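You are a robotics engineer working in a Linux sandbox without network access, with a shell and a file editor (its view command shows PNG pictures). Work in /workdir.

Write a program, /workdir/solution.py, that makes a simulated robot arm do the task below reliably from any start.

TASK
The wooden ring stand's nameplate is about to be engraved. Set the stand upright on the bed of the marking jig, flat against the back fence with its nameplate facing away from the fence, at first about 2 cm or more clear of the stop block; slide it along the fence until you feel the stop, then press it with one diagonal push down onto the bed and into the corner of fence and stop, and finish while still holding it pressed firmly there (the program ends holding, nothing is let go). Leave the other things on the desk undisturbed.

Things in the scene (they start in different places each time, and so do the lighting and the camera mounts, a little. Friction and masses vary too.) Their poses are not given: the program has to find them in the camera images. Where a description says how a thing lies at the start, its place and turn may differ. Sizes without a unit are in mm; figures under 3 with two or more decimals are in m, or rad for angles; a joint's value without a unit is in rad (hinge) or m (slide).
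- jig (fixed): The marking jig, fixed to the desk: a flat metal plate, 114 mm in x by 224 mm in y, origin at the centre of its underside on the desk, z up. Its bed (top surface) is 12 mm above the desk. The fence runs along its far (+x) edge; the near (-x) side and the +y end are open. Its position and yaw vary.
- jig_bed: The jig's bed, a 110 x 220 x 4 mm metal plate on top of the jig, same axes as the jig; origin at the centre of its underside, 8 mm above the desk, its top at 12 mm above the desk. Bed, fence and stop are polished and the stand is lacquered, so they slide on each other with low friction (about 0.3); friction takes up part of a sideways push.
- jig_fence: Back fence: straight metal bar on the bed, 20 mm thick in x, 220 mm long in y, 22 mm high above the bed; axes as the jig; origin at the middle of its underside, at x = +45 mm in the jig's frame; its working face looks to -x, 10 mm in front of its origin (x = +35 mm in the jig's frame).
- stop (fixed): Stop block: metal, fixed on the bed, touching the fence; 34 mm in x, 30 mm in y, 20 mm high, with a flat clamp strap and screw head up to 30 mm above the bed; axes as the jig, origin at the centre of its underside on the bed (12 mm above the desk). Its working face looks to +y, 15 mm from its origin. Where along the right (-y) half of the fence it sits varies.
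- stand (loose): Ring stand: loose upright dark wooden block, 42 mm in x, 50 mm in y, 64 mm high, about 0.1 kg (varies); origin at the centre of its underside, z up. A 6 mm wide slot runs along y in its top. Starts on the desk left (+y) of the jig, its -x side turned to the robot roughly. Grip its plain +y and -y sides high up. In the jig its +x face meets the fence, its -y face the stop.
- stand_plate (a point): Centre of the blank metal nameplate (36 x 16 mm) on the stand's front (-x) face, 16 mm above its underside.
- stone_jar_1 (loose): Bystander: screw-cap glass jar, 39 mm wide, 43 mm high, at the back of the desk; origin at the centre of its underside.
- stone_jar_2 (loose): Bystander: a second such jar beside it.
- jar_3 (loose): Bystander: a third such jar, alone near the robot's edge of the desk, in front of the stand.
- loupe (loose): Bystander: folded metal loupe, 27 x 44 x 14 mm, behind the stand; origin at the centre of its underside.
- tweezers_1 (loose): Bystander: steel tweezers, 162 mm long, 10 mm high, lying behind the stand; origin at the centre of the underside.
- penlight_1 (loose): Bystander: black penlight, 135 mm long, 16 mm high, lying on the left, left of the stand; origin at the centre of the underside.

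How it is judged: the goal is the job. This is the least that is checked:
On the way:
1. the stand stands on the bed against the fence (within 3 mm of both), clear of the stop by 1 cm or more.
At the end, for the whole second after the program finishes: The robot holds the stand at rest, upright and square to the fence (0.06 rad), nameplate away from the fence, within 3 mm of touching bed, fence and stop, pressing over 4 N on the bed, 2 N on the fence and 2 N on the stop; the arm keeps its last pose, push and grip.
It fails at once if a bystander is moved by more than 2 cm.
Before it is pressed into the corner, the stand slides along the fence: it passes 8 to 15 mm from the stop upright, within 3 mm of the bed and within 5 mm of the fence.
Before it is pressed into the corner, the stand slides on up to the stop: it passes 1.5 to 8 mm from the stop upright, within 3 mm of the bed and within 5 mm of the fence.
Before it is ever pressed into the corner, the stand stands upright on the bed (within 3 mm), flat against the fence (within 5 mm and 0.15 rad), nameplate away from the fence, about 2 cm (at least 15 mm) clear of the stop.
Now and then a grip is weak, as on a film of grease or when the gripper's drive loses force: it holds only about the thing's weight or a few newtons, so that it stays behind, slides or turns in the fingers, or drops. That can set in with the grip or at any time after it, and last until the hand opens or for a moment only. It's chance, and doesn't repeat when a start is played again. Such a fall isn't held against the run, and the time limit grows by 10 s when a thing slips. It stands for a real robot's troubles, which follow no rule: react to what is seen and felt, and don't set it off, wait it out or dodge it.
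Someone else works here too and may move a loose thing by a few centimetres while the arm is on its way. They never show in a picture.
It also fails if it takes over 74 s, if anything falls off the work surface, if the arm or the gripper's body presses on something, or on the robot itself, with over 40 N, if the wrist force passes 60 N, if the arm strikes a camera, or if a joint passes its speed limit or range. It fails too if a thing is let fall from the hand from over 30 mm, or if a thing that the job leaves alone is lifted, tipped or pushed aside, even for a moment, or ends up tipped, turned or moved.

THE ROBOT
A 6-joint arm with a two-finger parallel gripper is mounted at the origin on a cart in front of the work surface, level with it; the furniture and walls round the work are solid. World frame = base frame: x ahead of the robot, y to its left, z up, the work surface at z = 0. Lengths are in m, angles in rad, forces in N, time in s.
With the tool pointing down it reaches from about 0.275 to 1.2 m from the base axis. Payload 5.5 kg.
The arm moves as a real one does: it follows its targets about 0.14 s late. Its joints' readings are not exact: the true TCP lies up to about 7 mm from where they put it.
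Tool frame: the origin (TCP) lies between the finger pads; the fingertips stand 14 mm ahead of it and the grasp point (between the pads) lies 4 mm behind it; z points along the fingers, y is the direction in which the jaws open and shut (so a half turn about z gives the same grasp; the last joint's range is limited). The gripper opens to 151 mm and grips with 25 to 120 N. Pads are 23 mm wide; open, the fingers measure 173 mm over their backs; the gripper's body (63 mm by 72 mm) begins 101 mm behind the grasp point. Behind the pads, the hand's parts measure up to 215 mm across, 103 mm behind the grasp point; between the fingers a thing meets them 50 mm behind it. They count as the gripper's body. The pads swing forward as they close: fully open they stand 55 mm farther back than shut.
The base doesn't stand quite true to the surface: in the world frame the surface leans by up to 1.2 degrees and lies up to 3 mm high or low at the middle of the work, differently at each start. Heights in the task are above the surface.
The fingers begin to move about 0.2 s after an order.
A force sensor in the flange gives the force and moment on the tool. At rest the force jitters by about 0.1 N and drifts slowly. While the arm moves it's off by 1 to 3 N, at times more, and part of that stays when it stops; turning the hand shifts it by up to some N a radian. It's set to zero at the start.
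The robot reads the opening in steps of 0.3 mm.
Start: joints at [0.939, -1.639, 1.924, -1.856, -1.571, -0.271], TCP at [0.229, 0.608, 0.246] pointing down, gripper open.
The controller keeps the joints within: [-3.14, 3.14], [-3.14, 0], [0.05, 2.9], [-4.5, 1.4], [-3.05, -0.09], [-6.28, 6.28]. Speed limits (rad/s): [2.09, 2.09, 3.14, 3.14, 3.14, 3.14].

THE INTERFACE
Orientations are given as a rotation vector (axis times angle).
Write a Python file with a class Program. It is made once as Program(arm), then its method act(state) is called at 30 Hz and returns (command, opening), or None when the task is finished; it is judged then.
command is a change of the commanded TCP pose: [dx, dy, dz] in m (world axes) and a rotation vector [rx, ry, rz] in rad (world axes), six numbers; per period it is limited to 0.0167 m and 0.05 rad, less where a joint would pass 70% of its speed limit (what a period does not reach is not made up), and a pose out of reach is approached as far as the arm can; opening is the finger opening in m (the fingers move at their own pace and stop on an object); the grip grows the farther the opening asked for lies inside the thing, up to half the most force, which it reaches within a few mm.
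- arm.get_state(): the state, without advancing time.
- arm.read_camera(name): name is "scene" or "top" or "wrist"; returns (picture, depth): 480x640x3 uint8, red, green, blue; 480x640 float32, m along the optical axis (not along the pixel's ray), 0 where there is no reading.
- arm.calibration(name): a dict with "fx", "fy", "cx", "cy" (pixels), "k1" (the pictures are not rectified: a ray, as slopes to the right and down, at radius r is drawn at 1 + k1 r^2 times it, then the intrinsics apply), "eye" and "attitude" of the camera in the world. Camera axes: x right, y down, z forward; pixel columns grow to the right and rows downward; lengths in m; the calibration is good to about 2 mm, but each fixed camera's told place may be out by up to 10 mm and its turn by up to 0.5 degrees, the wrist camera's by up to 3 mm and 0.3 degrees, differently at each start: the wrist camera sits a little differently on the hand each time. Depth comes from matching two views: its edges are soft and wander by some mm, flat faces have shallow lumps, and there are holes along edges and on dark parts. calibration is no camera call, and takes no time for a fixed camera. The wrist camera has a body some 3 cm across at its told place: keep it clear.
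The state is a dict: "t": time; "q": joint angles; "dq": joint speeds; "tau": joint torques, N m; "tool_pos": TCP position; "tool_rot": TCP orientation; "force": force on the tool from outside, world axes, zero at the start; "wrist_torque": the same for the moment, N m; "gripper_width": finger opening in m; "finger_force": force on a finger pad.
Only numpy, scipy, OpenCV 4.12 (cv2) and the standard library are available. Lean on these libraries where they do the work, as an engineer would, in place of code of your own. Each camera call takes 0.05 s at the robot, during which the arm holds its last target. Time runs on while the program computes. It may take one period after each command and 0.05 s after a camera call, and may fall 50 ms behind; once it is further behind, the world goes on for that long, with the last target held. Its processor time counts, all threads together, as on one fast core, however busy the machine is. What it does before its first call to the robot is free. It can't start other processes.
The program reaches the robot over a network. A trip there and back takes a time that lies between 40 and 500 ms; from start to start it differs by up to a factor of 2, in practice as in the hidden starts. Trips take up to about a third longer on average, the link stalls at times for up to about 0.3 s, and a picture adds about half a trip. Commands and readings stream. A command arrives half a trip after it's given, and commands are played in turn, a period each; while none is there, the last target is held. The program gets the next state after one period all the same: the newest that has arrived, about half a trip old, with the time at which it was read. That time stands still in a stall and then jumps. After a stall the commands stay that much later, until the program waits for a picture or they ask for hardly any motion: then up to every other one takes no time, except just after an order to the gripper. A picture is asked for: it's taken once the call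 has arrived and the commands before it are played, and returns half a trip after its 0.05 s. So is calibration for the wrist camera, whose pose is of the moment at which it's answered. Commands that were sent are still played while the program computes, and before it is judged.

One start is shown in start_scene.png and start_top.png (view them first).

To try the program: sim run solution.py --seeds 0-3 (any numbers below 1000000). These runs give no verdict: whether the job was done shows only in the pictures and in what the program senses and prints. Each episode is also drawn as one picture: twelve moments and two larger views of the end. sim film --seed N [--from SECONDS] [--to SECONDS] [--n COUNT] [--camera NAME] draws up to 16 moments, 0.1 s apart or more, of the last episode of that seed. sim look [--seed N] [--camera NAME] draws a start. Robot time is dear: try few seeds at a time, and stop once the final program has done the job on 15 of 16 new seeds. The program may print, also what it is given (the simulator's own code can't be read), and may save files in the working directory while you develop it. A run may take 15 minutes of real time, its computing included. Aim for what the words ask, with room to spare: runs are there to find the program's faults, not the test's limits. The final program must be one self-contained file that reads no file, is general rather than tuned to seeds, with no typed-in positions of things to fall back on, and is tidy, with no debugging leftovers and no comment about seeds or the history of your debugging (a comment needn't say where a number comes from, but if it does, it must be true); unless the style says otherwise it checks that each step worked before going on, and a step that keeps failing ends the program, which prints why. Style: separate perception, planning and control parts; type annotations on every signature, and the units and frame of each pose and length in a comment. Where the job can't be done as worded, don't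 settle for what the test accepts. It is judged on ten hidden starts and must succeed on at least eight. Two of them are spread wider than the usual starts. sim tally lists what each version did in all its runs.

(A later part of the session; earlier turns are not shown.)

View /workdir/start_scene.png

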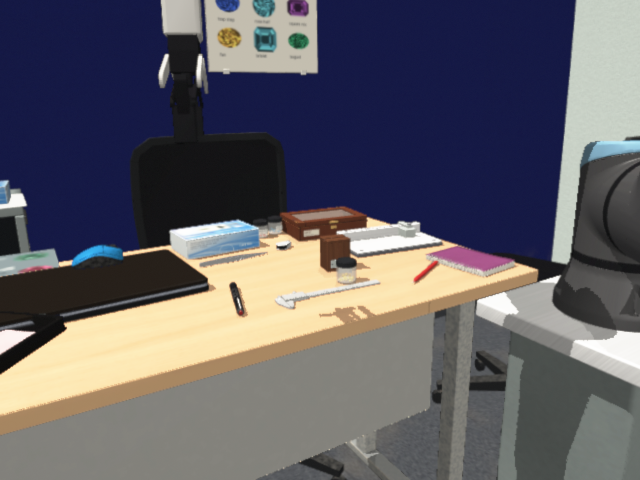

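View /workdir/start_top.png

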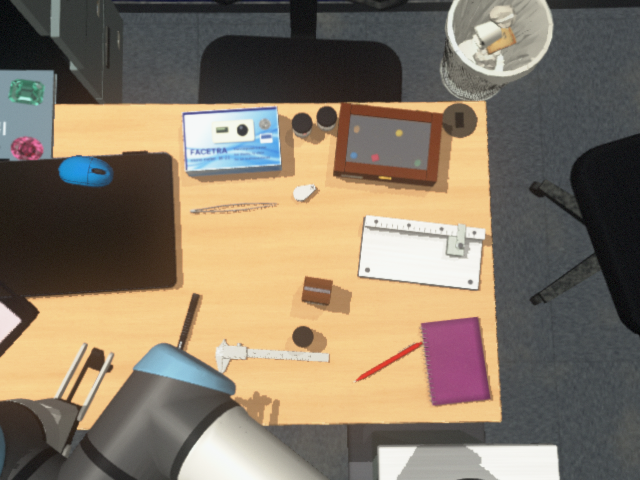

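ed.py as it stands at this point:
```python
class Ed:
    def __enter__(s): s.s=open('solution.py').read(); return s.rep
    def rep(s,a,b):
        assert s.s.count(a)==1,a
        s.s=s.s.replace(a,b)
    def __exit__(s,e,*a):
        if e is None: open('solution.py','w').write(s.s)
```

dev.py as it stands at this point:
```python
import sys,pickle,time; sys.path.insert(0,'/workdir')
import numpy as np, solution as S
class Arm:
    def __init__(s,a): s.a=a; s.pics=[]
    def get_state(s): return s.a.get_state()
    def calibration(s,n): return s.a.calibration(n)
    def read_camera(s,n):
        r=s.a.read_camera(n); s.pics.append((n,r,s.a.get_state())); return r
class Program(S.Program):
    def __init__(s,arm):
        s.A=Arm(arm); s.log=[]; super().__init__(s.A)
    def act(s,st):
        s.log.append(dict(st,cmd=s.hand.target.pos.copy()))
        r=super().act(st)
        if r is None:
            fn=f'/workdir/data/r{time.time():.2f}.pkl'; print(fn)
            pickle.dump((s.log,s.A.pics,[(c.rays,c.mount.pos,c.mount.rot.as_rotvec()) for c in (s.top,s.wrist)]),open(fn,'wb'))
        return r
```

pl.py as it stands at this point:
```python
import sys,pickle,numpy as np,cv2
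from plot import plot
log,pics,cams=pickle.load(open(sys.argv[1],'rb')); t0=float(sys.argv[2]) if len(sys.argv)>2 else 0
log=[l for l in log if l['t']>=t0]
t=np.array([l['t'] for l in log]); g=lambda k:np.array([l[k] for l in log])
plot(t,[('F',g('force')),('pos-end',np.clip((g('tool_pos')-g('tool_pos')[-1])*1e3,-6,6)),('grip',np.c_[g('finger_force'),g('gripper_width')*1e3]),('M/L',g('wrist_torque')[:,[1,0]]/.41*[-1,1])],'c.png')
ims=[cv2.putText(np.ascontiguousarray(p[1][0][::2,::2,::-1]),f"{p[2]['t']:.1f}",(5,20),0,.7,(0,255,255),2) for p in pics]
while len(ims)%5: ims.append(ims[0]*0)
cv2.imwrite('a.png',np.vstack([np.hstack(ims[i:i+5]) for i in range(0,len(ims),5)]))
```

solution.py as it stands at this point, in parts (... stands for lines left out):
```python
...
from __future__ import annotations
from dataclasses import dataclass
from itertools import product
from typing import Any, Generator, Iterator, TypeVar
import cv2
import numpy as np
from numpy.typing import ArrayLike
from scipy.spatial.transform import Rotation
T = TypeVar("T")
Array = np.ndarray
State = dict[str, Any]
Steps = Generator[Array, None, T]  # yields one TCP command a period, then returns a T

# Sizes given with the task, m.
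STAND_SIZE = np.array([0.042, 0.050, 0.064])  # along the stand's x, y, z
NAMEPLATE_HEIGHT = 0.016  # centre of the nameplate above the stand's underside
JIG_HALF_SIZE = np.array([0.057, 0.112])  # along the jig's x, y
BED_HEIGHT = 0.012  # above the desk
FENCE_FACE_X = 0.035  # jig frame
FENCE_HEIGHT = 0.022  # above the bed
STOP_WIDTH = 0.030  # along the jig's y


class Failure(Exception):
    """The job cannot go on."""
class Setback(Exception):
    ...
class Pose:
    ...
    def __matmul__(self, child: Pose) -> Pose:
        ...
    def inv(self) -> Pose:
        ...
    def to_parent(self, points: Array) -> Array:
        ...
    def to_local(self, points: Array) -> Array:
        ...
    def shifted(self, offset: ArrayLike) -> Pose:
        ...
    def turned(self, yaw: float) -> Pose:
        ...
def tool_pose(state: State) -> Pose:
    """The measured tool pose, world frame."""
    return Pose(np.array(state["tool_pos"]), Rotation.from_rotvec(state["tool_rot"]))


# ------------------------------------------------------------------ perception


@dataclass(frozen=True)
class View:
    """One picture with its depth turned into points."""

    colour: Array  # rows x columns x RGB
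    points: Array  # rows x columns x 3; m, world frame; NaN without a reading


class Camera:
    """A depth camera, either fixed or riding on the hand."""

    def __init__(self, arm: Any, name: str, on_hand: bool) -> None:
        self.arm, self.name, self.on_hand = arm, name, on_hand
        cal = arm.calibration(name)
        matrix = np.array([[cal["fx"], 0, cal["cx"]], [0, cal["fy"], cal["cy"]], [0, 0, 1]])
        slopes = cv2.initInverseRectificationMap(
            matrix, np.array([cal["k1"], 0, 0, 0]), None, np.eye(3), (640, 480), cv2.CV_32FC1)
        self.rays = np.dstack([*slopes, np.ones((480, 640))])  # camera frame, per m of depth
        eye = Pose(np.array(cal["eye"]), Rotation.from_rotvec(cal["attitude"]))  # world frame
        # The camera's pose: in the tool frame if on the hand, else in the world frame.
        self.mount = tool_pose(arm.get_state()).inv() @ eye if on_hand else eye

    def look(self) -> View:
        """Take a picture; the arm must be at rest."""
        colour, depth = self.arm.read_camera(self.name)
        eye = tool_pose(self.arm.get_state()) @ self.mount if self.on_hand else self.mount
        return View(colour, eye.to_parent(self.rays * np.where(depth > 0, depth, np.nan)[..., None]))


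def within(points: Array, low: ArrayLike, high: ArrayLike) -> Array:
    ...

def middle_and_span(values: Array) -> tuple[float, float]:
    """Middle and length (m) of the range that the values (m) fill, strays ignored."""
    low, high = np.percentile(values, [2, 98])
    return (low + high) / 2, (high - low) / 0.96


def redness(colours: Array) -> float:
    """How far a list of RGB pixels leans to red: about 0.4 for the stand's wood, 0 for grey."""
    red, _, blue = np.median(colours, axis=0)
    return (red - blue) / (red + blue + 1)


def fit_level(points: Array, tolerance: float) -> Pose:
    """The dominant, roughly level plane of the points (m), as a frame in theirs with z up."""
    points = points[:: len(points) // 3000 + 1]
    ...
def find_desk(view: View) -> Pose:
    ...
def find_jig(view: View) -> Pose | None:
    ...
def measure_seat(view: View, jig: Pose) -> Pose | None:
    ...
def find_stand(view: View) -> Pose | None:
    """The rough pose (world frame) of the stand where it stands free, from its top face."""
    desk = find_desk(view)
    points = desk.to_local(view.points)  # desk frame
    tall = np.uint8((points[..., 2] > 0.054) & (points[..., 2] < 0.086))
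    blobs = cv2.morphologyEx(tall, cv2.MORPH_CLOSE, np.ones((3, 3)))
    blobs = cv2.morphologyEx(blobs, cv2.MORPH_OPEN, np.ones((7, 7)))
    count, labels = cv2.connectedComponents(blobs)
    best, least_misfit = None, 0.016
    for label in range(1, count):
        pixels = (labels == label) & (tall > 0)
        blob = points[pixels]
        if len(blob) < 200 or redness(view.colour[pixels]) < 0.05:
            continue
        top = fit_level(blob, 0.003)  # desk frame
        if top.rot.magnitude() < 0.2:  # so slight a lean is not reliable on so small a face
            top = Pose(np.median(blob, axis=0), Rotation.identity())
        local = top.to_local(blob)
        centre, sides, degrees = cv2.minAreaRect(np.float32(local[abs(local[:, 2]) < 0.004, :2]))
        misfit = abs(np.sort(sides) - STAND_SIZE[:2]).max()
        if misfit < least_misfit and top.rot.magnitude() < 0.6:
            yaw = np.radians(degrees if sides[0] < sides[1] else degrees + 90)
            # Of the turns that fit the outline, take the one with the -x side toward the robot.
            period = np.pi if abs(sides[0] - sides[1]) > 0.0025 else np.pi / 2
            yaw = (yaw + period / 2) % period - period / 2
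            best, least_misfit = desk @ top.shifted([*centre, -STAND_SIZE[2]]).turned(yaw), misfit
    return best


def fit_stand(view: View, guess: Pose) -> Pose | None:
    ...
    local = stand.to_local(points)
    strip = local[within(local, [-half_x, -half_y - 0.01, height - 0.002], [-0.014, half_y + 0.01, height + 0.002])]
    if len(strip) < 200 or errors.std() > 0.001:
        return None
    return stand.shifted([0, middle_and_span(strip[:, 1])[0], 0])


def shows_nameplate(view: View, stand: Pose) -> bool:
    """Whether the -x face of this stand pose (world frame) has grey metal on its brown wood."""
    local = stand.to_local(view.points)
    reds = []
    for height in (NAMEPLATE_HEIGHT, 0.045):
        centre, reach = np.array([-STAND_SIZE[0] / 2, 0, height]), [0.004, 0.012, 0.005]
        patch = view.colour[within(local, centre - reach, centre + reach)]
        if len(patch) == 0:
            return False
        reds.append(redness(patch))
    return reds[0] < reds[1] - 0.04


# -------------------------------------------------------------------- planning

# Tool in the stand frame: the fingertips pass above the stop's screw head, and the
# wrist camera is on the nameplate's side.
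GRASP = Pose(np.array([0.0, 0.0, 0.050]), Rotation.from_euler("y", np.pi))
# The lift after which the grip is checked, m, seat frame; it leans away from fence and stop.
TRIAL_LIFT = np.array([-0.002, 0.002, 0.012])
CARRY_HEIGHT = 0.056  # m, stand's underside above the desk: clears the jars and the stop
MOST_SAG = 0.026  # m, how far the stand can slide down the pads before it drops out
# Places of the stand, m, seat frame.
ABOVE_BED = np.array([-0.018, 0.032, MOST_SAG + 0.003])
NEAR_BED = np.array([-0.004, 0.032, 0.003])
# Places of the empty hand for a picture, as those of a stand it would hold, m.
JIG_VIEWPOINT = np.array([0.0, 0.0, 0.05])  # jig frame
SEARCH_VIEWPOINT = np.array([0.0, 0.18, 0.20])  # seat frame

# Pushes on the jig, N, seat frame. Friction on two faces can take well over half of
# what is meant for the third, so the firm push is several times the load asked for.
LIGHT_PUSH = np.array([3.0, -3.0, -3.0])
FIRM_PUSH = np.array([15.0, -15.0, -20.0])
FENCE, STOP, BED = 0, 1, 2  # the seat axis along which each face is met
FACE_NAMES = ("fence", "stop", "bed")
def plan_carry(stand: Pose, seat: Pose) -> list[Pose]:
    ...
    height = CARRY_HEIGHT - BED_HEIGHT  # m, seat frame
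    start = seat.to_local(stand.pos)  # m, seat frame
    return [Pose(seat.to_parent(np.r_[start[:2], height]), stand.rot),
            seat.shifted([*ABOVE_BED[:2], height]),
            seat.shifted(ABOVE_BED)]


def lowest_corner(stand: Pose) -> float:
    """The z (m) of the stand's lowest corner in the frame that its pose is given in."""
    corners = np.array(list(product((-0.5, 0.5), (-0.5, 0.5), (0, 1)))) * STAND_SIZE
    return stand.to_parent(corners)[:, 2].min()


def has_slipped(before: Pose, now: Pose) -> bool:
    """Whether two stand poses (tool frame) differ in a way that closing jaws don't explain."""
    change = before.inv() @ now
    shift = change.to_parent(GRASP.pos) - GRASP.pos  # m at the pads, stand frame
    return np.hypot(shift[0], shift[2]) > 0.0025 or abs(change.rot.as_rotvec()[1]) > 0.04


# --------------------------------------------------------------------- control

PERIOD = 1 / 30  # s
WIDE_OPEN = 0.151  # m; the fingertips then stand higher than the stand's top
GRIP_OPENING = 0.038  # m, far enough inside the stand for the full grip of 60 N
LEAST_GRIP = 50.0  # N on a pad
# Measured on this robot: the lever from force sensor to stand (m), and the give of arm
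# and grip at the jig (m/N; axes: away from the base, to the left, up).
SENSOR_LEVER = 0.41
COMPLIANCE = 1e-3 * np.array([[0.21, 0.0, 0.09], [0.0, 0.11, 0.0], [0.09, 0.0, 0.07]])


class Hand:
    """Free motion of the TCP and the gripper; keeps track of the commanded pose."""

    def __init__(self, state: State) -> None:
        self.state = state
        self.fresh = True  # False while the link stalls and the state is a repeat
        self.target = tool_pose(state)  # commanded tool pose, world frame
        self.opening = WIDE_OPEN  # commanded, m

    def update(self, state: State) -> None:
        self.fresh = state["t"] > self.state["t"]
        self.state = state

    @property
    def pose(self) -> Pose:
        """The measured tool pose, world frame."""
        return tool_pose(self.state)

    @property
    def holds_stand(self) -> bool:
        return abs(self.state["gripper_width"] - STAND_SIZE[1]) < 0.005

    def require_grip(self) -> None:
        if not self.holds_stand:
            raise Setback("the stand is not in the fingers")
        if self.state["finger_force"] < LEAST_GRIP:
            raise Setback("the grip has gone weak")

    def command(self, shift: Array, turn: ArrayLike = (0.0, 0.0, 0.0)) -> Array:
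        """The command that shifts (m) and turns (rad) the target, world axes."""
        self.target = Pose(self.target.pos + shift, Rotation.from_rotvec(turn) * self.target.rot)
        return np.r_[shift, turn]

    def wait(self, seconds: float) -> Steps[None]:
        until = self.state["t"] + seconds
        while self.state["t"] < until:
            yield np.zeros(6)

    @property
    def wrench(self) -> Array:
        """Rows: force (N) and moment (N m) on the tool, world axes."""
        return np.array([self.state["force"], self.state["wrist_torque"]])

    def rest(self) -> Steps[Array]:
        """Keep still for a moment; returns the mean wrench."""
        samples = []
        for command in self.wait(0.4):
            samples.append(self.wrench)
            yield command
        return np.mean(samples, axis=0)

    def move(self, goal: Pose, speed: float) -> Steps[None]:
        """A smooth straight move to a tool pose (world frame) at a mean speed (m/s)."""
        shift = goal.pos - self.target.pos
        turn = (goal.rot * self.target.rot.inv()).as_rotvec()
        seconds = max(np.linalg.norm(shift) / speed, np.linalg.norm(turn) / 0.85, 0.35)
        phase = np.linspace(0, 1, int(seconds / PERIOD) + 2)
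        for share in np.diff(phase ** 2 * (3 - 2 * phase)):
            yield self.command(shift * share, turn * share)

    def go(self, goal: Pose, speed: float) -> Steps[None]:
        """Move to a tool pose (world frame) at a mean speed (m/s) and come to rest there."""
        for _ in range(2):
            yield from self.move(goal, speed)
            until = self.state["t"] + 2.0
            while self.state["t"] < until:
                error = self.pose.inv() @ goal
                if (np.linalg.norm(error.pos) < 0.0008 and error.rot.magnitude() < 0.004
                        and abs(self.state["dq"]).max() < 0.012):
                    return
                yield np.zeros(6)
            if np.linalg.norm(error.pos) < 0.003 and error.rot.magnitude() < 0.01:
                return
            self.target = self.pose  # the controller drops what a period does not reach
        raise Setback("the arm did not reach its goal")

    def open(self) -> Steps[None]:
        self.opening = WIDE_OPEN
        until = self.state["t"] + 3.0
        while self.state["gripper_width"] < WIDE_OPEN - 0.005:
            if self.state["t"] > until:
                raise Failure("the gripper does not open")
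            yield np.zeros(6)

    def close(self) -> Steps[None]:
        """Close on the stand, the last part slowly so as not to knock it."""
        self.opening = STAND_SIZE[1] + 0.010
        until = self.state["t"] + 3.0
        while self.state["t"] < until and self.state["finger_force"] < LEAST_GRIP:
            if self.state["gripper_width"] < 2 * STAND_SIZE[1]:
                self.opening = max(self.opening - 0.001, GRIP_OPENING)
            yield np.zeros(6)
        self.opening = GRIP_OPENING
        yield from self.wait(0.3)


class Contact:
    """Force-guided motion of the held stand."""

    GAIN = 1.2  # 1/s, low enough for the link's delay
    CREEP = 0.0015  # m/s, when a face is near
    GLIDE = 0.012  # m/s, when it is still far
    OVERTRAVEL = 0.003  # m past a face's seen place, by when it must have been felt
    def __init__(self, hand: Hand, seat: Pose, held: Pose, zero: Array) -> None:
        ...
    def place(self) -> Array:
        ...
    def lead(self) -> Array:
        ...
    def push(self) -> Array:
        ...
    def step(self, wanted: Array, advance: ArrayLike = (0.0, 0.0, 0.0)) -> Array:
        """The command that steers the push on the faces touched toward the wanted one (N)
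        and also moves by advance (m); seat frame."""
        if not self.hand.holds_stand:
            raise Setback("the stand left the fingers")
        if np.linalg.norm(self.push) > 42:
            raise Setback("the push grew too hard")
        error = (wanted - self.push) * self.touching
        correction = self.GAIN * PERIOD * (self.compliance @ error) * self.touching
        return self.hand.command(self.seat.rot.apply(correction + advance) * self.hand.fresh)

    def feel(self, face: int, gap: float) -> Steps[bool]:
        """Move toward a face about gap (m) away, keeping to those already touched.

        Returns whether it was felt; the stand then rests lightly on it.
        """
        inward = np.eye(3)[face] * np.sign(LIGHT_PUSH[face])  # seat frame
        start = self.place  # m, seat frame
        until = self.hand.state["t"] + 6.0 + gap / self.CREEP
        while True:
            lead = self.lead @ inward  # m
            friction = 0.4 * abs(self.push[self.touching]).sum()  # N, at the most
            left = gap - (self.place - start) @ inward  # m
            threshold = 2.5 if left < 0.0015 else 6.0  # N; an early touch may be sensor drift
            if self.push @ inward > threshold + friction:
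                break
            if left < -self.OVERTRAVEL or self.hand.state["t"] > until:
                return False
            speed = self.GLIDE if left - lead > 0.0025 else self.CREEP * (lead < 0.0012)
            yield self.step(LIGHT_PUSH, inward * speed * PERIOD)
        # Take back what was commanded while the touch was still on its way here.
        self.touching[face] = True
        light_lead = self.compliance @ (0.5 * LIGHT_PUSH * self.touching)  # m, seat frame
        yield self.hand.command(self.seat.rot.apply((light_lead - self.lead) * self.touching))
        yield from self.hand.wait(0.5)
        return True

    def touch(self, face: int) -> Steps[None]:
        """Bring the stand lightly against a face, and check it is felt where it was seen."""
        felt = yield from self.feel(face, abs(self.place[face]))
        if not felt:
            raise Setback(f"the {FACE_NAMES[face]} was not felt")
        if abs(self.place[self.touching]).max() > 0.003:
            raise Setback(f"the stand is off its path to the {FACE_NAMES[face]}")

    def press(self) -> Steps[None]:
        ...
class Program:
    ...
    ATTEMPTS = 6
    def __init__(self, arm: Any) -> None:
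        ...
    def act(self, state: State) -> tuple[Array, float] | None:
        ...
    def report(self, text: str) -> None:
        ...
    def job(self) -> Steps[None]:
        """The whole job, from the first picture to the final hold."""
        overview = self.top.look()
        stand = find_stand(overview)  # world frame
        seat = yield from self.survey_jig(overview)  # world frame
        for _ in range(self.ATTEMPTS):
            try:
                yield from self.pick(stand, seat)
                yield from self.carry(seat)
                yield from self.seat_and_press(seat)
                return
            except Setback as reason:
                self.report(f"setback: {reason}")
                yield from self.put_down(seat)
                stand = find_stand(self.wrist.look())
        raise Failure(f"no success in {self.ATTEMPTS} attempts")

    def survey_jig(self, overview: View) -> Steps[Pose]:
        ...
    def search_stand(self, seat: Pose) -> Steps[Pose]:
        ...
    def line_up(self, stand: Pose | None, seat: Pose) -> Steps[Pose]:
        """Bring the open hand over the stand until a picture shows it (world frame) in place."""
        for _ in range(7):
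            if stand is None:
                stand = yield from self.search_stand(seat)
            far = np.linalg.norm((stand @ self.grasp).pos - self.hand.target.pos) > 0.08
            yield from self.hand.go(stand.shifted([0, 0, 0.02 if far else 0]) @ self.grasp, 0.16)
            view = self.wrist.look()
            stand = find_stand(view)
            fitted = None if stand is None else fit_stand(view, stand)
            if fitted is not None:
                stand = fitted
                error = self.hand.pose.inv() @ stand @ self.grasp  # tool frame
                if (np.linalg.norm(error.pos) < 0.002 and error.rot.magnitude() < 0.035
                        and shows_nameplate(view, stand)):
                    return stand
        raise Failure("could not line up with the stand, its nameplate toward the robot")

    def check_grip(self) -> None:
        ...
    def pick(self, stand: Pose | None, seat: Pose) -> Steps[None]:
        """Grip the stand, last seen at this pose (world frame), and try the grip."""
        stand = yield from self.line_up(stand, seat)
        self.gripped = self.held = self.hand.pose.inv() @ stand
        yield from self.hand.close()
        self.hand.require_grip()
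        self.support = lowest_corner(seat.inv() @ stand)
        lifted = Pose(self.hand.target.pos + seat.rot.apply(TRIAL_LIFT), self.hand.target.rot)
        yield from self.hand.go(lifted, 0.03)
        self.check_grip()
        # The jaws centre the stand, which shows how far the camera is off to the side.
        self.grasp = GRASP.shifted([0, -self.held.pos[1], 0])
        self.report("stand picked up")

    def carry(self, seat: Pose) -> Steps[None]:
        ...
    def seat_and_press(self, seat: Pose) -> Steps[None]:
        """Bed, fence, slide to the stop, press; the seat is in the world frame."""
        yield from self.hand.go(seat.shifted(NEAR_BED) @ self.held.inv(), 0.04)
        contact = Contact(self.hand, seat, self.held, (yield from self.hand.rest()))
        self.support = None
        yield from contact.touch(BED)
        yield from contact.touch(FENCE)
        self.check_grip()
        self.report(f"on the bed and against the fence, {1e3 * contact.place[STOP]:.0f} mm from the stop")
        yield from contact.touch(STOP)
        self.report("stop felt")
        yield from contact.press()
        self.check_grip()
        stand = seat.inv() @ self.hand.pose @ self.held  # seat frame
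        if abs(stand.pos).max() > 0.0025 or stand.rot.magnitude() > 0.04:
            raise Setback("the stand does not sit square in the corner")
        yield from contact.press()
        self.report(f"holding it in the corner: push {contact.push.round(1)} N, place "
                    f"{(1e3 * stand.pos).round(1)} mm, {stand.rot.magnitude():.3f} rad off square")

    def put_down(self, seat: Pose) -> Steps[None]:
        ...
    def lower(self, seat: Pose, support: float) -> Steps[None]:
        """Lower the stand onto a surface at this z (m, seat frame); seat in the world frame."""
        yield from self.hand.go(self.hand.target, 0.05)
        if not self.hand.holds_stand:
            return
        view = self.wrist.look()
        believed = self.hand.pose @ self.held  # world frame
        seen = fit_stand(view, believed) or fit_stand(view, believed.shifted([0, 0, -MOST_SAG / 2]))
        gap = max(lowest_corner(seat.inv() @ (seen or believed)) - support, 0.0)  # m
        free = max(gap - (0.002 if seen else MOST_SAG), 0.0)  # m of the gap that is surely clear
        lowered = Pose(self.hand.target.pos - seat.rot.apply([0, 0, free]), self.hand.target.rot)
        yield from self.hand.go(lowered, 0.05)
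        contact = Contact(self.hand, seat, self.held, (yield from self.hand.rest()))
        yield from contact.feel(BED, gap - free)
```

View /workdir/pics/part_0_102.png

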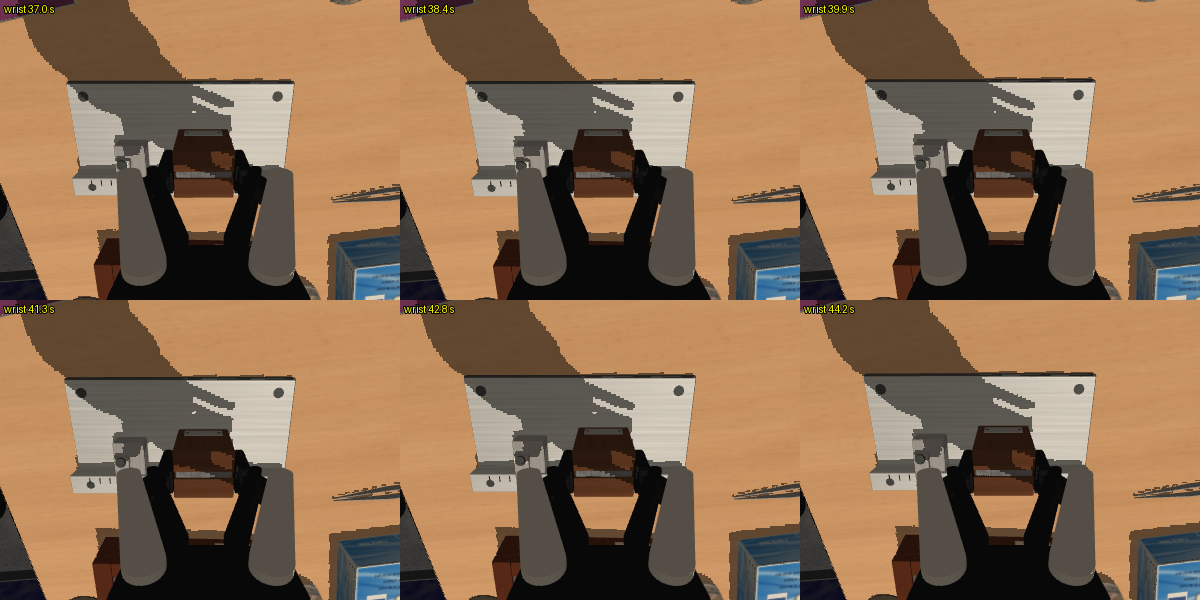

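```bash
cd /workdir; python3 - <<'E'
from ed import Ed
with Ed() as rep:
    rep("CREEP = 0.0015 ","CREEP = 0.0018 ")
    rep("np.array([-0.004, 0.032, 0.003])","np.array([-0.003, 0.032, 0.0025])")
    rep('''gap: float) -> Steps[bool]:
        """Move toward a face about gap (m) away, keeping to those already touched.

        Returns whether it was felt; the stand then rests lightly on it.
        """
''','''gap: float) -> Steps[None]:
        """Move until the stand rests lightly on a face about gap (m) away, keeping to those
        already touched."""
''')
    rep('''                return False
            speed''','''                raise Setback(f"the {FACE_NAMES[face]} was not felt")
            speed''')
    rep('''wait(0.5)
        return True
''','''wait(0.5)
''')
    rep('''        felt = yield from self.feel(face, abs(self.place[face]))
        if not felt:
            raise Setback(f"the {FACE_NAMES[face]} was not felt")
''','''        for command in self.feel(face, abs(self.place[face])):
            yield command
            self.hand.require_grip()
''')
    rep('''        if not self.hand.holds_stand:
            raise Setback("the stand left the fingers")
''','')
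    rep('''def lowest_corner(''','''def is_beside_seat(stand: Pose, seat: Pose) -> bool:
    """Whether the stand can go straight to its place near the bed; both in the world frame."""
    local = seat.inv() @ stand  # seat frame
    return within(local.pos, [-0.04, 0, 0], [0, 0.07, 0.02]) and local.rot.magnitude() < 0.15


def lowest_corner(''')
    rep('''                yield from self.carry(seat)
''','''                if not is_beside_seat(self.hand.pose @ self.held, seat):
                    yield from self.carry(seat)
''')
    rep('''                stand = find_stand(self.wrist.look())
        raise''','''                stand = self.hand.target @ self.grasp.inv()  # look under the hand first
        raise''')
    rep("(0.002 if seen else MOST_SAG)","(0.001 if seen else MOST_SAG)")
    rep('''        contact = Contact(self.hand, seat, self.held, (yield from self.hand.rest()))
        yield from contact.feel(BED, gap - free)
''','''        if seen is None:
            contact = Contact(self.hand, seat, self.held, (yield from self.hand.rest()))
            yield from contact.feel(BED, gap - free)
''')
    rep('''        yield from self.hand.go(self.hand.target, 0.05)
''','''        yield from self.hand.settle()
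''')
    rep('''            until = self.state["t"] + 2.0
            while self.state["t"] < until:
                error = self.pose.inv() @ goal
                if (np.linalg.norm(error.pos) < 0.0008 and error.rot.magnitude() < 0.004
                        and abs(self.state["dq"]).max() < 0.012):
                    return
                yield np.zeros(6)
''','''            yield from self.settle()
            error = self.pose.inv() @ goal  # tool frame
''')
    rep('''    def go(self''','''    def settle(self) -> Steps[None]:
        """Give the arm up to 2 s to come to rest at its target."""
        for command in self.wait(2.0):
            error = self.pose.inv() @ self.target  # tool frame
            if (np.linalg.norm(error.pos) < 0.0008 and error.rot.magnitude() < 0.004
                    and abs(self.state["dq"]).max() < 0.012):
                return
            yield command

    def go(self''')
    rep("Grip the stand, last seen at this pose","Grip the stand, expected at this pose")
E
cat > weak.py <<'E'
import sys; sys.path.insert(0,'/workdir')
import dev, solution as S
class Program(dev.Program):
    "test only: declares setbacks at chosen checks to exercise the recovery paths"
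    k=0
    def check_grip(s):
        super().check_grip(); s.k+=1
        if s.k in (2,5): raise S.Setback('injected')
E
sim run weak.py --seeds 12-13
```

```text
seed 12: ran (58.28 s, 0.85 s of it while the program computed)
  peaks (forces smoothed over 0.04 s; joint_speed as a share of its limit): {'wrist_N': 32.68, 'joint_speed': 0.59}
  printed:
     11.2 s  stand picked up
     14.2 s  setback: injected
     20.7 s  stand picked up
     26.8 s  on the bed and against the fence, 32 mm from the stop
     32.7 s  stop felt
     35.1 s  setback: injected
     41.9 s  stand picked up
     48.4 s  on the bed and against the fence, 32 mm from the stop
     53.9 s  stop felt
     56.7 s  holding it in the corner: push [ 15.1 -14.5 -21.2] N, place [-0.2  0.3 -0.1] mm, 0.012 rad off square
    /workdir/data/r1799218318.13.pkl
seed 13: ran (54.33 s, 0.76 s of it while the program computed)
  peaks (forces smoothed over 0.04 s; joint_speed as a share of its limit): {'wrist_N': 29.16, 'joint_speed': 0.62}; upsets: ['stand was moved 32 mm at 1.8 s']
  printed:
     11.6 s  stand picked up
     14.7 s  setback: injected
     20.5 s  stand picked up
     26.2 s  on the bed and against the fence, 32 mm from the stop
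     31.7 s  stop felt
     33.6 s  setback: injected
     39.7 s  stand picked up
     45.4 s  on the bed and against the fence, 32 mm from the stop
     50.6 s  stop felt
     52.9 s  holding it in the corner: push [ 14.7 -14.2 -20.8] N, place [-0.6  0.5 -0.1] mm, 0.014 rad off square
    /workdir/data/r1799218320.60.pkl
seed 12 drawn, picture: /workdir/pics/film_25_12.png
seed 13 drawn, picture: /workdir/pics/film_25_13.png
2 run
```

```bash
cd /workdir; sim run solution.py --seeds 200-207 | grep -v drawn
```

```text
seed 200: ran (28.33 s, 0.57 s of it while the program computed)
  peaks (forces smoothed over 0.04 s; joint_speed as a share of its limit): {'wrist_N': 30.32, 'joint_speed': 0.61}
  printed:
      9.7 s  stand picked up
     18.9 s  on the bed and against the fence, 32 mm from the stop
     24.3 s  stop felt
     26.9 s  holding it in the corner: push [ 15.  -14.2 -21.5] N, place [-0.5  0.5  0. ] mm, 0.007 rad off square
seed 201: ran (38.88 s, 0.62 s of it while the program computed)
  peaks (forces smoothed over 0.04 s; joint_speed as a share of its limit): {'wrist_N': 30.57, 'joint_speed': 0.61}
  printed:
     11.2 s  setback: the grip has gone weak
     16.4 s  stand picked up
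     28.1 s  on the bed and against the fence, 32 mm from the stop
     34.4 s  stop felt
     37.4 s  holding it in the corner: push [ 15.1 -14.5 -21.1] N, place [-0.  -0.9 -0.6] mm, 0.014 rad off square
seed 202: ran (32.47 s, 0.62 s of it while the program computed)
  peaks (forces smoothed over 0.04 s; joint_speed as a share of its limit): {'wrist_N': 30.95, 'joint_speed': 0.58}
  printed:
     12.2 s  stand picked up
     21.9 s  on the bed and against the fence, 32 mm from the stop
     27.9 s  stop felt
     30.9 s  holding it in the corner: push [ 15.  -14.6 -21.1] N, place [-0.6 -0.2 -0.4] mm, 0.011 rad off square
seed 203: ran (30.23 s, 0.64 s of it while the program computed)
  peaks (forces smoothed over 0.04 s; joint_speed as a share of its limit): {'wrist_N': 29.91, 'joint_speed': 0.59}; upsets: ['stand was moved 23 mm at 5.4 s']
  printed:
     10.6 s  stand picked up
     20.7 s  on the bed and against the fence, 32 mm from the stop
     26.4 s  stop felt
     28.8 s  holding it in the corner: push [ 15.  -14.1 -21.5] N, place [-0.1 -0.2  0. ] mm, 0.009 rad off square
seed 204: ran (30.37 s, 0.54 s of it while the program computed)
  peaks (forces smoothed over 0.04 s; joint_speed as a share of its limit): {'wrist_N': 30.03, 'joint_speed': 0.59}
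  printed:
     10.8 s  stand picked up
     20.8 s  on the bed and against the fence, 32 mm from the stop
     26.3 s  stop felt
     28.9 s  holding it in the corner: push [ 15.1 -14.4 -21.3] N, place [-0.5 -0.1 -0.4] mm, 0.011 rad off square
seed 205: ran (34.73 s, 0.57 s of it while the program computed)
  peaks (forces smoothed over 0.04 s; joint_speed as a share of its limit): {'wrist_N': 31.97, 'joint_speed': 0.58}; upsets: ['stand was moved 21 mm at 3.0 s']
  printed:
     12.6 s  stand picked up
     23.1 s  on the bed and against the fence, 32 mm from the stop
     30.2 s  stop felt
     33.2 s  holding it in the corner: push [ 15.  -14.7 -20.3] N, place [ 0.  -1.8 -0.4] mm, 0.007 rad off square
seed 206: ran (54.35 s, 0.68 s of it while the program computed)
  peaks (forces smoothed over 0.04 s; joint_speed as a share of its limit): {'wrist_N': 31.43, 'joint_speed': 0.61}; upsets: ['stand was moved 22 mm at 2.5 s']
  printed:
     11.2 s  stand picked up
     22.0 s  on the bed and against the fence, 32 mm from the stop
     27.9 s  stop felt
     30.4 s  setback: the stand does not sit square in the corner
     37.2 s  stand picked up
     43.9 s  on the bed and against the fence, 32 mm from the stop
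     49.9 s  stop felt
     52.8 s  holding it in the corner: push [ 15.  -14.6 -21. ] N, place [-0.5 -0.7 -1. ] mm, 0.020 rad off square
seed 207: ran (30.47 s, 0.58 s of it while the program computed)
  peaks (forces smoothed over 0.04 s; joint_speed as a share of its limit): {'wrist_N': 31.45, 'joint_speed': 0.64}; upsets: ['stand was moved 16 mm at 2.2 s']
  printed:
     10.3 s  stand picked up
     20.1 s  on the bed and against the fence, 32 mm from the stop
     26.1 s  stop felt
     29.0 s  holding it in the corner: push [ 15.2 -14.7 -20.8] N, place [ 0.1 -1.2 -0.6] mm, 0.015 rad off square
8 run
```

```bash
cd /workdir; sim film --seed 206 --from 27.6 --to 30.6 --n 4 --camera wrist; sim film --seed 206 --from 50 --to 53 --n 4 --camera wrist; ls -t pics | head -3; sim run dev.py --seeds 206
```

```text
picture: /workdir/pics/part_1_206.png
picture: /workdir/pics/part_2_206.png
part_2_206.png
part_1_206.png
film_33_207.png
seed 206: ran (66.37 s, 0.88 s of it while the program computed)
  peaks (forces smoothed over 0.04 s; joint_speed as a share of its limit): {'wrist_N': 30.75, 'joint_speed': 0.6}; upsets: ['stand was moved 22 mm at 2.5 s']
  printed:
     11.2 s  stand picked up
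     21.7 s  on the bed and against the fence, 32 mm from the stop
     28.9 s  setback: the stop was not felt
     35.3 s  stand picked up
     41.7 s  on the bed and against the fence, 32 mm from the stop
     43.1 s  setback: the grip has gone weak
     49.4 s  stand picked up
     55.6 s  on the bed and against the fence, 32 mm from the stop
     62.0 s  stop felt
     64.8 s  holding it in the corner: push [ 15.  -14.6 -20.8] N, place [-0.7 -1.3 -0.9] mm, 0.009 rad off square
    /workdir/data/r1799218472.83.pkl
seed 206 drawn, picture: /workdir/pics/film_34_206.png
1 run
```

```bash
cd /workdir; python3 pl.py data/r1799218472.83.pkl 18; cat > st.py <<'E'
import pickle,glob,numpy as np,cv2,solution as S
from scipy.spatial.transform import Rotation as R
np.set_printoptions(precision=2,suppress=True,linewidth=170)
def load(fn):
    log,pics,cams=pickle.load(open(fn,'rb')); V=[]
    for n,(im,dp),st in pics:
        rays,p,r=cams[n=='wrist']; eye=S.Pose(p,R.from_rotvec(r))
        if n=='wrist': eye=S.tool_pose(st)@eye
        V.append((S.View(im,eye.to_parent(rays*np.where(dp>0,dp,np.nan)[...,None])),st,eye))
    return log,V
if __name__=='__main__':
  for fn in sorted(glob.glob('data/r*.pkl')):
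    log,V=load(fn); jig=S.find_jig(V[0][0]); seat=S.measure_seat(V[1][0],jig); print(fn)
    ys=[];yaw=[]
    for v,st,e in V[2:]:
        if st['gripper_width']<.1:
            T=S.tool_pose(st); f=S.fit_stand(v,T@S.GRASP.inv()); h=S.GRASP@T.inv()@f; ys.append(h.pos[1]*1e3); yaw.append(h.rot.as_rotvec()[[0,2]]*100)
    print('   held y',np.array(ys),' end TCP y',(seat.to_local(log[-1]['tool_pos'])[1]*1e3).round(2),'roll,yaw',np.array(yaw).T.tolist().__repr__()[:0],np.array(yaw).T.ravel())
E
python3 st.py
```

View /workdir/c.png

```text
data/r1799217825.31.pkl
   held y [-0.9  -1.28 -1.11 -0.49]  end TCP y 0.5 roll,yaw  [ 0.04  0.08 -0.07  0.24 -0.65 -1.83 -1.52 -0.42]
data/r1799217828.31.pkl
   held y [-1.07 -0.91 -1.35 -0.76]  end TCP y 0.79 roll,yaw  [-0.13 -0.25 -0.26 -0.31 -2.41 -2.52 -2.71 -1.73]
data/r1799217852.69.pkl
   held y [-4.06 -4.25 -4.34 -1.57 -2.74 -2.05 -2.21]  end TCP y 2.05 roll,yaw  [-0.64 -0.69 -0.94  3.28  2.48  2.9   2.76  0.6   0.46  0.58  0.92 -0.3   0.49 -1.19]
data/r1799217946.49.pkl
   held y [-1.2  -1.45 -1.37 -1.1 ]  end TCP y 0.79 roll,yaw  [ 0.41  0.46  0.41  0.34  0.11  0.06 -0.46 -0.24]
data/r1799217947.87.pkl
   held y [-0.33 -0.4  -0.11 -0.08]  end TCP y 0.5 roll,yaw  [ 0.57  0.28  0.8   0.75  0.58  2.22 -0.11  0.42]
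data/r1799217948.19.pkl
   held y [-1.2  -0.97 -0.67 -0.68]  end TCP y 1.6 roll,yaw  [ 0.11  0.32  0.51  0.54 -0.15 -1.59 -0.46 -0.22]
data/r1799217962.24.pkl
   held y [-0.9  -0.97 -0.14 -0.97 -0.3  -0.49]  end TCP y 0.2 roll,yaw  [ 0.04 -0.02  0.5   0.37  0.51  0.56 -1.82 -0.54 -1.44 -1.07 -3.34 -1.45]
data/r1799217972.77.pkl
   held y [-2.2  -1.83 -1.53 -1.37]  end TCP y 2.33 roll,yaw  [-0.16  0.5   0.36  0.47  0.1   1.18  2.72  2.59]
data/r1799217974.69.pkl
   held y [-2.05 -2.31 -1.83 -1.76]  end TCP y 1.12 roll,yaw  [-0.03 -0.29 -0.25  0.27  0.78  1.13  2.74  0.64]
data/r1799218055.34.pkl
   held y [ 0.12 -0.02 -0.24 -0.15  0.05]  end TCP y 0.44 roll,yaw  [ 0.73  0.49 -0.47 -0.06 -0.44 -0.82  0.36 -0.04  0.34  0.26]
data/r1799218056.16.pkl
   held y [-0.68 -0.34 -0.45 -0.57 -0.43]  end TCP y -0.49 roll,yaw  [-0.54  0.22  0.33  0.06 -0.27 -0.13  0.07 -1.37 -0.37 -0.6 ]
data/r1799218071.48.pkl
   held y [-3.58 -3.6  -3.95 -3.82 -3.53 -3.52]  end TCP y 2.54 roll,yaw  [-0.02 -0.51 -0.78 -0.55 -0.54 -0.42  1.87  1.71  1.43  1.35  3.2   1.38]
data/r1799218318.13.pkl
   held y [-1.08 -0.94 -1.33 -1.3  -1.3  -0.6  -1.12 -1.31 -1.18]  end TCP y 1.56 roll,yaw  [ 0.51  0.42  0.67  0.9   0.51  1.12  0.25  0.33  0.57 -0.06  1.83 -0.16  0.34  0.31  1.17 -0.42  0.03  0.42]
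data/r1799218320.60.pkl
   held y [0.86 0.71 0.77 0.77 0.87 1.27 0.43 0.52 0.92]  end TCP y -0.55 roll,yaw  [0.58 0.24 0.42 0.84 0.85 0.74 0.01 0.23 0.57 1.07 2.46 0.87 1.85 0.51 1.84 2.01 1.64 1.03]
data/r1799218472.83.pkl
   held y [-3.61 -4.19 -4.34 -3.47 -3.38 -1.41 -3.93 -1.54]  end TCP y 0.12 roll,yaw  [-0.23 -0.06 -0.94 -0.02 -0.11  0.23 -0.54 -0.38  2.5   2.49  1.85  3.09  1.98  0.97  1.86  1.67]
```

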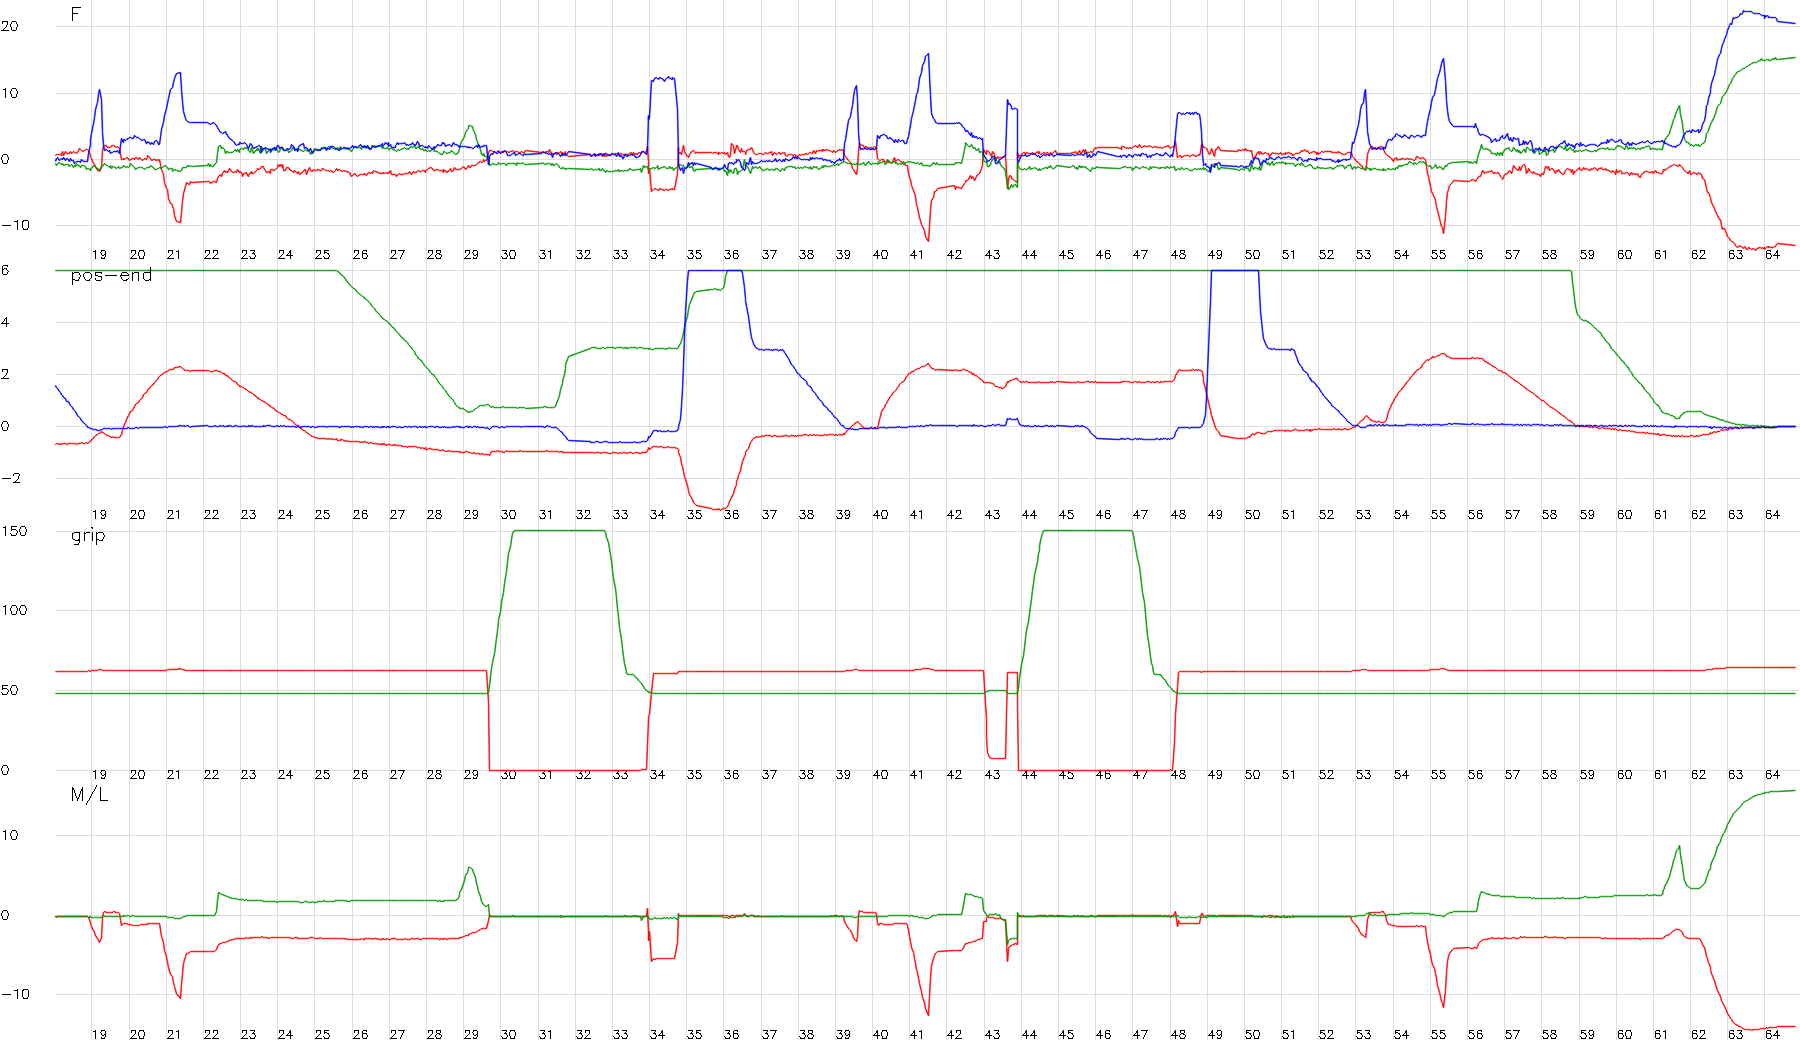

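```bash
cd /workdir; cp solution.py old.py; python3 - <<'E'
from ed import Ed
with Ed() as rep:
    rep('''    """One picture with its depth turned into points."""

    colour: Array  # rows x columns x RGB
    points: Array  # rows x columns x 3; m, world frame; NaN without a reading
''','''    """One picture with its depth turned into points."""

    colour: Array  # rows x columns x RGB
    points: Array  # rows x columns x 3; m, world frame; NaN without a reading
    eye: Pose  # the camera, world frame
    lens: Array  # camera matrix, pixels
    distortion: Array  # in OpenCV's order

    def sample(self, points: Array) -> Array:
        """The colours seen at a grid of points (m, world frame)."""
        local = self.eye.to_local(points.reshape(-1, 3))  # camera frame
        pixels = cv2.projectPoints(local, np.zeros(3), np.zeros(3), self.lens, self.distortion)[0]
        return cv2.remap(self.colour, np.float32(pixels).reshape(*points.shape[:2], 2), None, cv2.INTER_LINEAR)
''')
    rep('''        matrix = np.array([[cal["fx"], 0, cal["cx"]], [0, cal["fy"], cal["cy"]], [0, 0, 1]])
        slopes = cv2.initInverseRectificationMap(
            matrix, np.array([cal["k1"], 0, 0, 0]), None, np.eye(3), (640, 480), cv2.CV_32FC1)
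''','''        self.lens = np.array([[cal["fx"], 0, cal["cx"]], [0, cal["fy"], cal["cy"]], [0, 0, 1]])
        self.distortion = np.array([cal["k1"], 0, 0, 0])
        slopes = cv2.initInverseRectificationMap(
            self.lens, self.distortion, None, np.eye(3), (640, 480), cv2.CV_32FC1)
''')
    rep('''        return View(colour, eye.to_parent(self.rays * np.where(depth > 0, depth, np.nan)[..., None]))
''','''        points = eye.to_parent(self.rays * np.where(depth > 0, depth, np.nan)[..., None])
        return View(colour, points, eye, self.lens, self.distortion)
''')
    rep('''def redness(colours: Array) -> float:
    """How far a list of RGB pixels leans to red: about 0.4 for the stand's wood, 0 for grey."""
    red, _, blue = np.median(colours, axis=0)
''','''def redness(colours: Array) -> Array:
    """How far RGB colours lean to red: about 0.4 for the stand's wood, 0 for grey."""
    red, _, blue = np.moveaxis(np.float32(colours), -1, 0)
''')
    rep("redness(view.colour[pixels]) < 0.05","np.median(redness(view.colour[pixels])) < 0.05")
    s=open('solution.py').read()
    old=s[s.index("def shows_nameplate"):s.index("# -------------------------------------------------------------------- planning")]
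    rep(old,'''def grey_mark(view: View, stand: Pose, grid: Array) -> Array | None:
    """The points of a grid (m, stand frame) that make up a grey mark amid the brown wood."""
    reds = cv2.GaussianBlur(redness(view.sample(stand.to_parent(grid))), (0, 0), 1.5)
    middle = (reds.shape[0] // 2, reds.shape[1] // 2)
    grey, wood = np.percentile(reds, [10, 85])
    mark = np.uint8(reds < (grey + wood) / 2)
    if wood - grey < 0.04 or not mark[middle]:
        return None
    labels = cv2.connectedComponents(mark)[1]
    return grid[labels == labels[middle]]


def nameplate_offset(view: View, stand: Pose) -> float | None:
    """The nameplate's y (m, stand frame), if it shows on the -x face of this pose (world frame)."""
    z, y = np.mgrid[-0.003:0.003:9j, -0.026:0.026:209j]
    front = np.dstack([np.full_like(y, -STAND_SIZE[0] / 2), y, z + NAMEPLATE_HEIGHT])
    plate = grey_mark(view, stand, front)
    if plate is None:
        return None
    offset, width = middle_and_span(plate[:, 1])
    return offset if abs(width - NAMEPLATE_WIDTH) < 0.004 else None


def slot_yaw(view: View, stand: Pose) -> float | None:
    """The slot's turn (rad) from the y axis of this stand pose (world frame), if it shows."""
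    x, y = np.mgrid[-0.009:0.009:73j, -0.019:0.019:153j]
    slot = grey_mark(view, stand, np.dstack([x, y, np.full_like(x, STAND_SIZE[2])]))
    if slot is None or abs(middle_and_span(slot[:, 0])[1] - SLOT_WIDTH) > 0.002:
        return None
    return -np.polyfit(slot[:, 1], slot[:, 0], 1)[0]


''')
    rep('''NAMEPLATE_HEIGHT = 0.016  # centre of the nameplate above the stand's underside
''','''NAMEPLATE_HEIGHT = 0.016  # centre of the nameplate above the stand's underside
NAMEPLATE_WIDTH = 0.036
SLOT_WIDTH = 0.006
''')
    rep("and shows_nameplate(view, stand)","and nameplate_offset(view, stand) is not None")
E
cat > st.py <<'E'
import pickle,glob,numpy as np,cv2,solution as S
from scipy.spatial.transform import Rotation as R
np.set_printoptions(precision=1,suppress=True,linewidth=190)
K=np.array([[474.1874207849449,0,311.78302999891116],[0,474.1874207849449,236.94328602000192],[0,0,1]]);D=np.array([-0.09609249071326925,0,0,0])
def load(fn):
    log,pics,cams=pickle.load(open(fn,'rb')); V=[]
    for n,(im,dp),st in pics:
        rays,p,r=cams[n=='wrist']; eye=S.Pose(p,R.from_rotvec(r))
        if n=='wrist': eye=S.tool_pose(st)@eye
        V.append((S.View(im,eye.to_parent(rays*np.where(dp>0,dp,np.nan)[...,None]),eye,K,D),st,eye))
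    return log,V
if __name__=='__main__':
  for fn in sorted(glob.glob('data/r*.pkl')):
    log,V=load(fn); jig=S.find_jig(V[0][0]); seat=S.measure_seat(V[1][0],jig); print(fn)
    ys=[];free=[]
    for v,st,e in V[2:]:
        T=S.tool_pose(st); held=st['gripper_width']<.1
        g=T@S.GRASP.inv() if held else S.find_stand(v); f=g and S.fit_stand(v,g)
        if f is None: continue
        h=S.GRASP@T.inv()@f; a,b=[np.nan if x is None else x for x in(S.nameplate_offset(v,f),S.slot_yaw(v,f))]
        if held: ys.append([(h.pos[1]+a)*1e3,100*h.rot.as_rotvec()[2],100*(h.rot.as_rotvec()[2]+b)]); last=seat.inv()@f.shifted([0,a,0]).turned(np.nan_to_num(b))
        else: free.append([a*1e3,b*100])
    ys=np.array(ys).T
    print('   y',ys[0],'yaw old',ys[1],'new',ys[2],'\n   end',last.pos*1e3,last.rot.as_rotvec()*100,'free',np.array(free).T.ravel())
E
python3 st.py
```

```text
data/r1799217825.31.pkl
   y [-0.6 -0.8 -0.8 -0.2] yaw old [-0.7 -1.8 -1.5 -0.4] new [-0.4 -0.4 -0.5 -0.7] 
   end [-0.5  0.3 -0.5] [0.4 1.1 1.2] free [0.6 0.4 0.9 1.3]
data/r1799217828.31.pkl
   y [-1.1 -1.  -1.  -0.6] yaw old [-2.4 -2.5 -2.7 -1.7] new [-0.1 -0.3 -0.5 -0.7] 
   end [-0.4  0.4 -0.1] [0.1 1.  1.9] free [-0.1  0.1  1.2  1.3]
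data/r1799217852.69.pkl
   y [-3.7 -3.7 -3.7 -1.4 -2.1 -1.7 -2. ] yaw old [ 0.6  0.5  0.6  0.9 -0.3  0.5 -1.2] new [-0.   0.5  0.5  1.7  1.3  1.2  0.9] 
   end [-0.3 -1.  -0.1] [0.6 0.7 1.4] free [0.1 0.4 0.5 0.7 0.3 1.1 1.  0.9 2.  1.1]
data/r1799217946.49.pkl
   y [-1.1 -1.  -1.1 -0.9] yaw old [ 0.1  0.1 -0.5 -0.2] new [-0.3 -0.3 -0.4 -0.2] 
   end [-0.2 -0.2 -0.1] [ 0.1  0.3 -0.2] free [ 1.1 -0.1  0.3  0.7]
data/r1799217947.87.pkl
   y [-0.2  0.1 -0.2  0.2] yaw old [ 0.6  2.2 -0.1  0.4] new [-0.3 -0.3 -0.  -0.2] 
   end [-0.6  0.6 -0.4] [ 0.7  0.8 -2.3] free [-0.2  0.  -1.5 -1.7]
data/r1799217948.19.pkl
   y [-1.3 -1.5 -1.3 -0.9] yaw old [-0.2 -1.6 -0.5 -0.2] new [0.7 0.7 0.7 0.4] 
   end [-0.5  0.6 -0.3] [0.5 0.5 2.3] free [-0.4 -0.3  1.5 -0. ]
data/r1799217962.24.pkl
   y [-0.8 -0.6 -0.7 -0.6 -1.  -0.4] yaw old [-1.8 -0.5 -1.4 -1.1 -3.3 -1.4] new [-0.2  0.   0.1 -0.  -0.1 -0.2] 
   end [-0.2 -0.2  0.1] [0.5 0.3 1. ] free [ 0.   0.2  0.3 -0.1  0.2 -2.6  3.6  2.7  2.1  1.8]
data/r1799217972.77.pkl
   y [-2.1 -1.9 -1.7 -1.5] yaw old [0.1 1.2 2.7 2.6] new [0.1 0.2 0.4 0.5] 
   end [-0.6  0.8  0.1] [ 0.3  0.6 -0.7] free [-0.3 -0.4 -1.3  0.9]
data/r1799217974.69.pkl
   y [-2.1 -2.1 -1.8 -1.9] yaw old [0.8 1.1 2.7 0.6] new [-0.1  0.1  0.1  0.7] 
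   end [-0.1 -0.6 -0.7] [ 0.7  1.2 -0.2] free [ 1.  -0.1  0.3  2.6 -0.1 -0.8]
data/r1799218055.34.pkl
   y [-0.1 -0.  -0.2 -0.1  0. ] yaw old [-0.8  0.4 -0.   0.3  0.3] new [0.5 0.3 0.2 0.2 0.1] 
   end [-0.8  0.9 -0.2] [0.3 1.1 0.2] free [ 0.3  0.1  0.3  0.3 -0.2 -0.4 -0.1 -1.4]
data/r1799218056.16.pkl
   y [-0.3  0.  -0.2 -0.1  0.1] yaw old [-0.1  0.1 -1.4 -0.4 -0.6] new [ 0.4  0.4  0.2 -0.1 -0.6] 
   end [-0.3 -0.5  0.1] [-0.4  0.6  1. ] free [ 0.5  0.9  0.4 -0.8  nan  0.3]
data/r1799218071.48.pkl
   y [-3.2 -3.1 -3.3 -3.3 -3.  -3.1] yaw old [1.9 1.7 1.4 1.3 3.2 1.4] new [ 0.1 -0.3 -0.3 -0.1 -0.3 -0.1] 
   end [-0.5 -0.3 -0.4] [ 0.2  0.3 -2.1] free [ 0.5  0.3  0.2  0.   0.2 -0.2  0.2  0.1 -2.2 -0.9 -0.  -0.8 -2.2 -0.   0.2 -1.5]
data/r1799218318.13.pkl
   y [-1.5 -1.3 -1.6 -1.2 -1.3 -0.8 -1.6 -1.4 -1.2] yaw old [-0.1  1.8 -0.2  0.3  0.3  1.2 -0.4  0.   0.4] new [ 0.3 -0.3 -0.2 -0.1 -0.4  0.2 -0.5 -0.5 -0.1] 
   end [-0.2  0.4 -0.1] [0.6 0.4 0.6] free [ 0.4 -0.1  0.   0.2  0.1 -1.7 -1.2 -0.5 -0.4 -0. ]
data/r1799218320.60.pkl
   y [0.6 0.7 0.4 1.  0.9 1.3 0.7 0.6 0.9] yaw old [1.1 2.5 0.9 1.8 0.5 1.8 2.  1.6 1. ] new [ 0.7  0.9  0.9  0.6  0.4  0.4 -0.1  0.2  0.1] 
   end [-0.6  0.5 -0.1] [ 1.   1.  -1.4] free [ 0.1  0.1 -0.  -0.2 -1.1 -0.8 -0.1 -1. ]
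data/r1799218472.83.pkl
   y [-1.4 -1.5 -1.7 -1.1 -1.3 -1.5 -1.6 -1.4] yaw old [2.5 2.5 1.8 3.1 2.  1.  1.9 1.7] new [0.8 0.5 0.3 0.5 0.5 1.  0.2 0.7] 
   end [-0.6 -1.1 -0.9] [ 0.   0.6 -0.4] free [ 0.8  0.  -0.1 -0.2 -0.1  0.1  0.5 -2.   0.7 -1.   0.2 -1.9]
```

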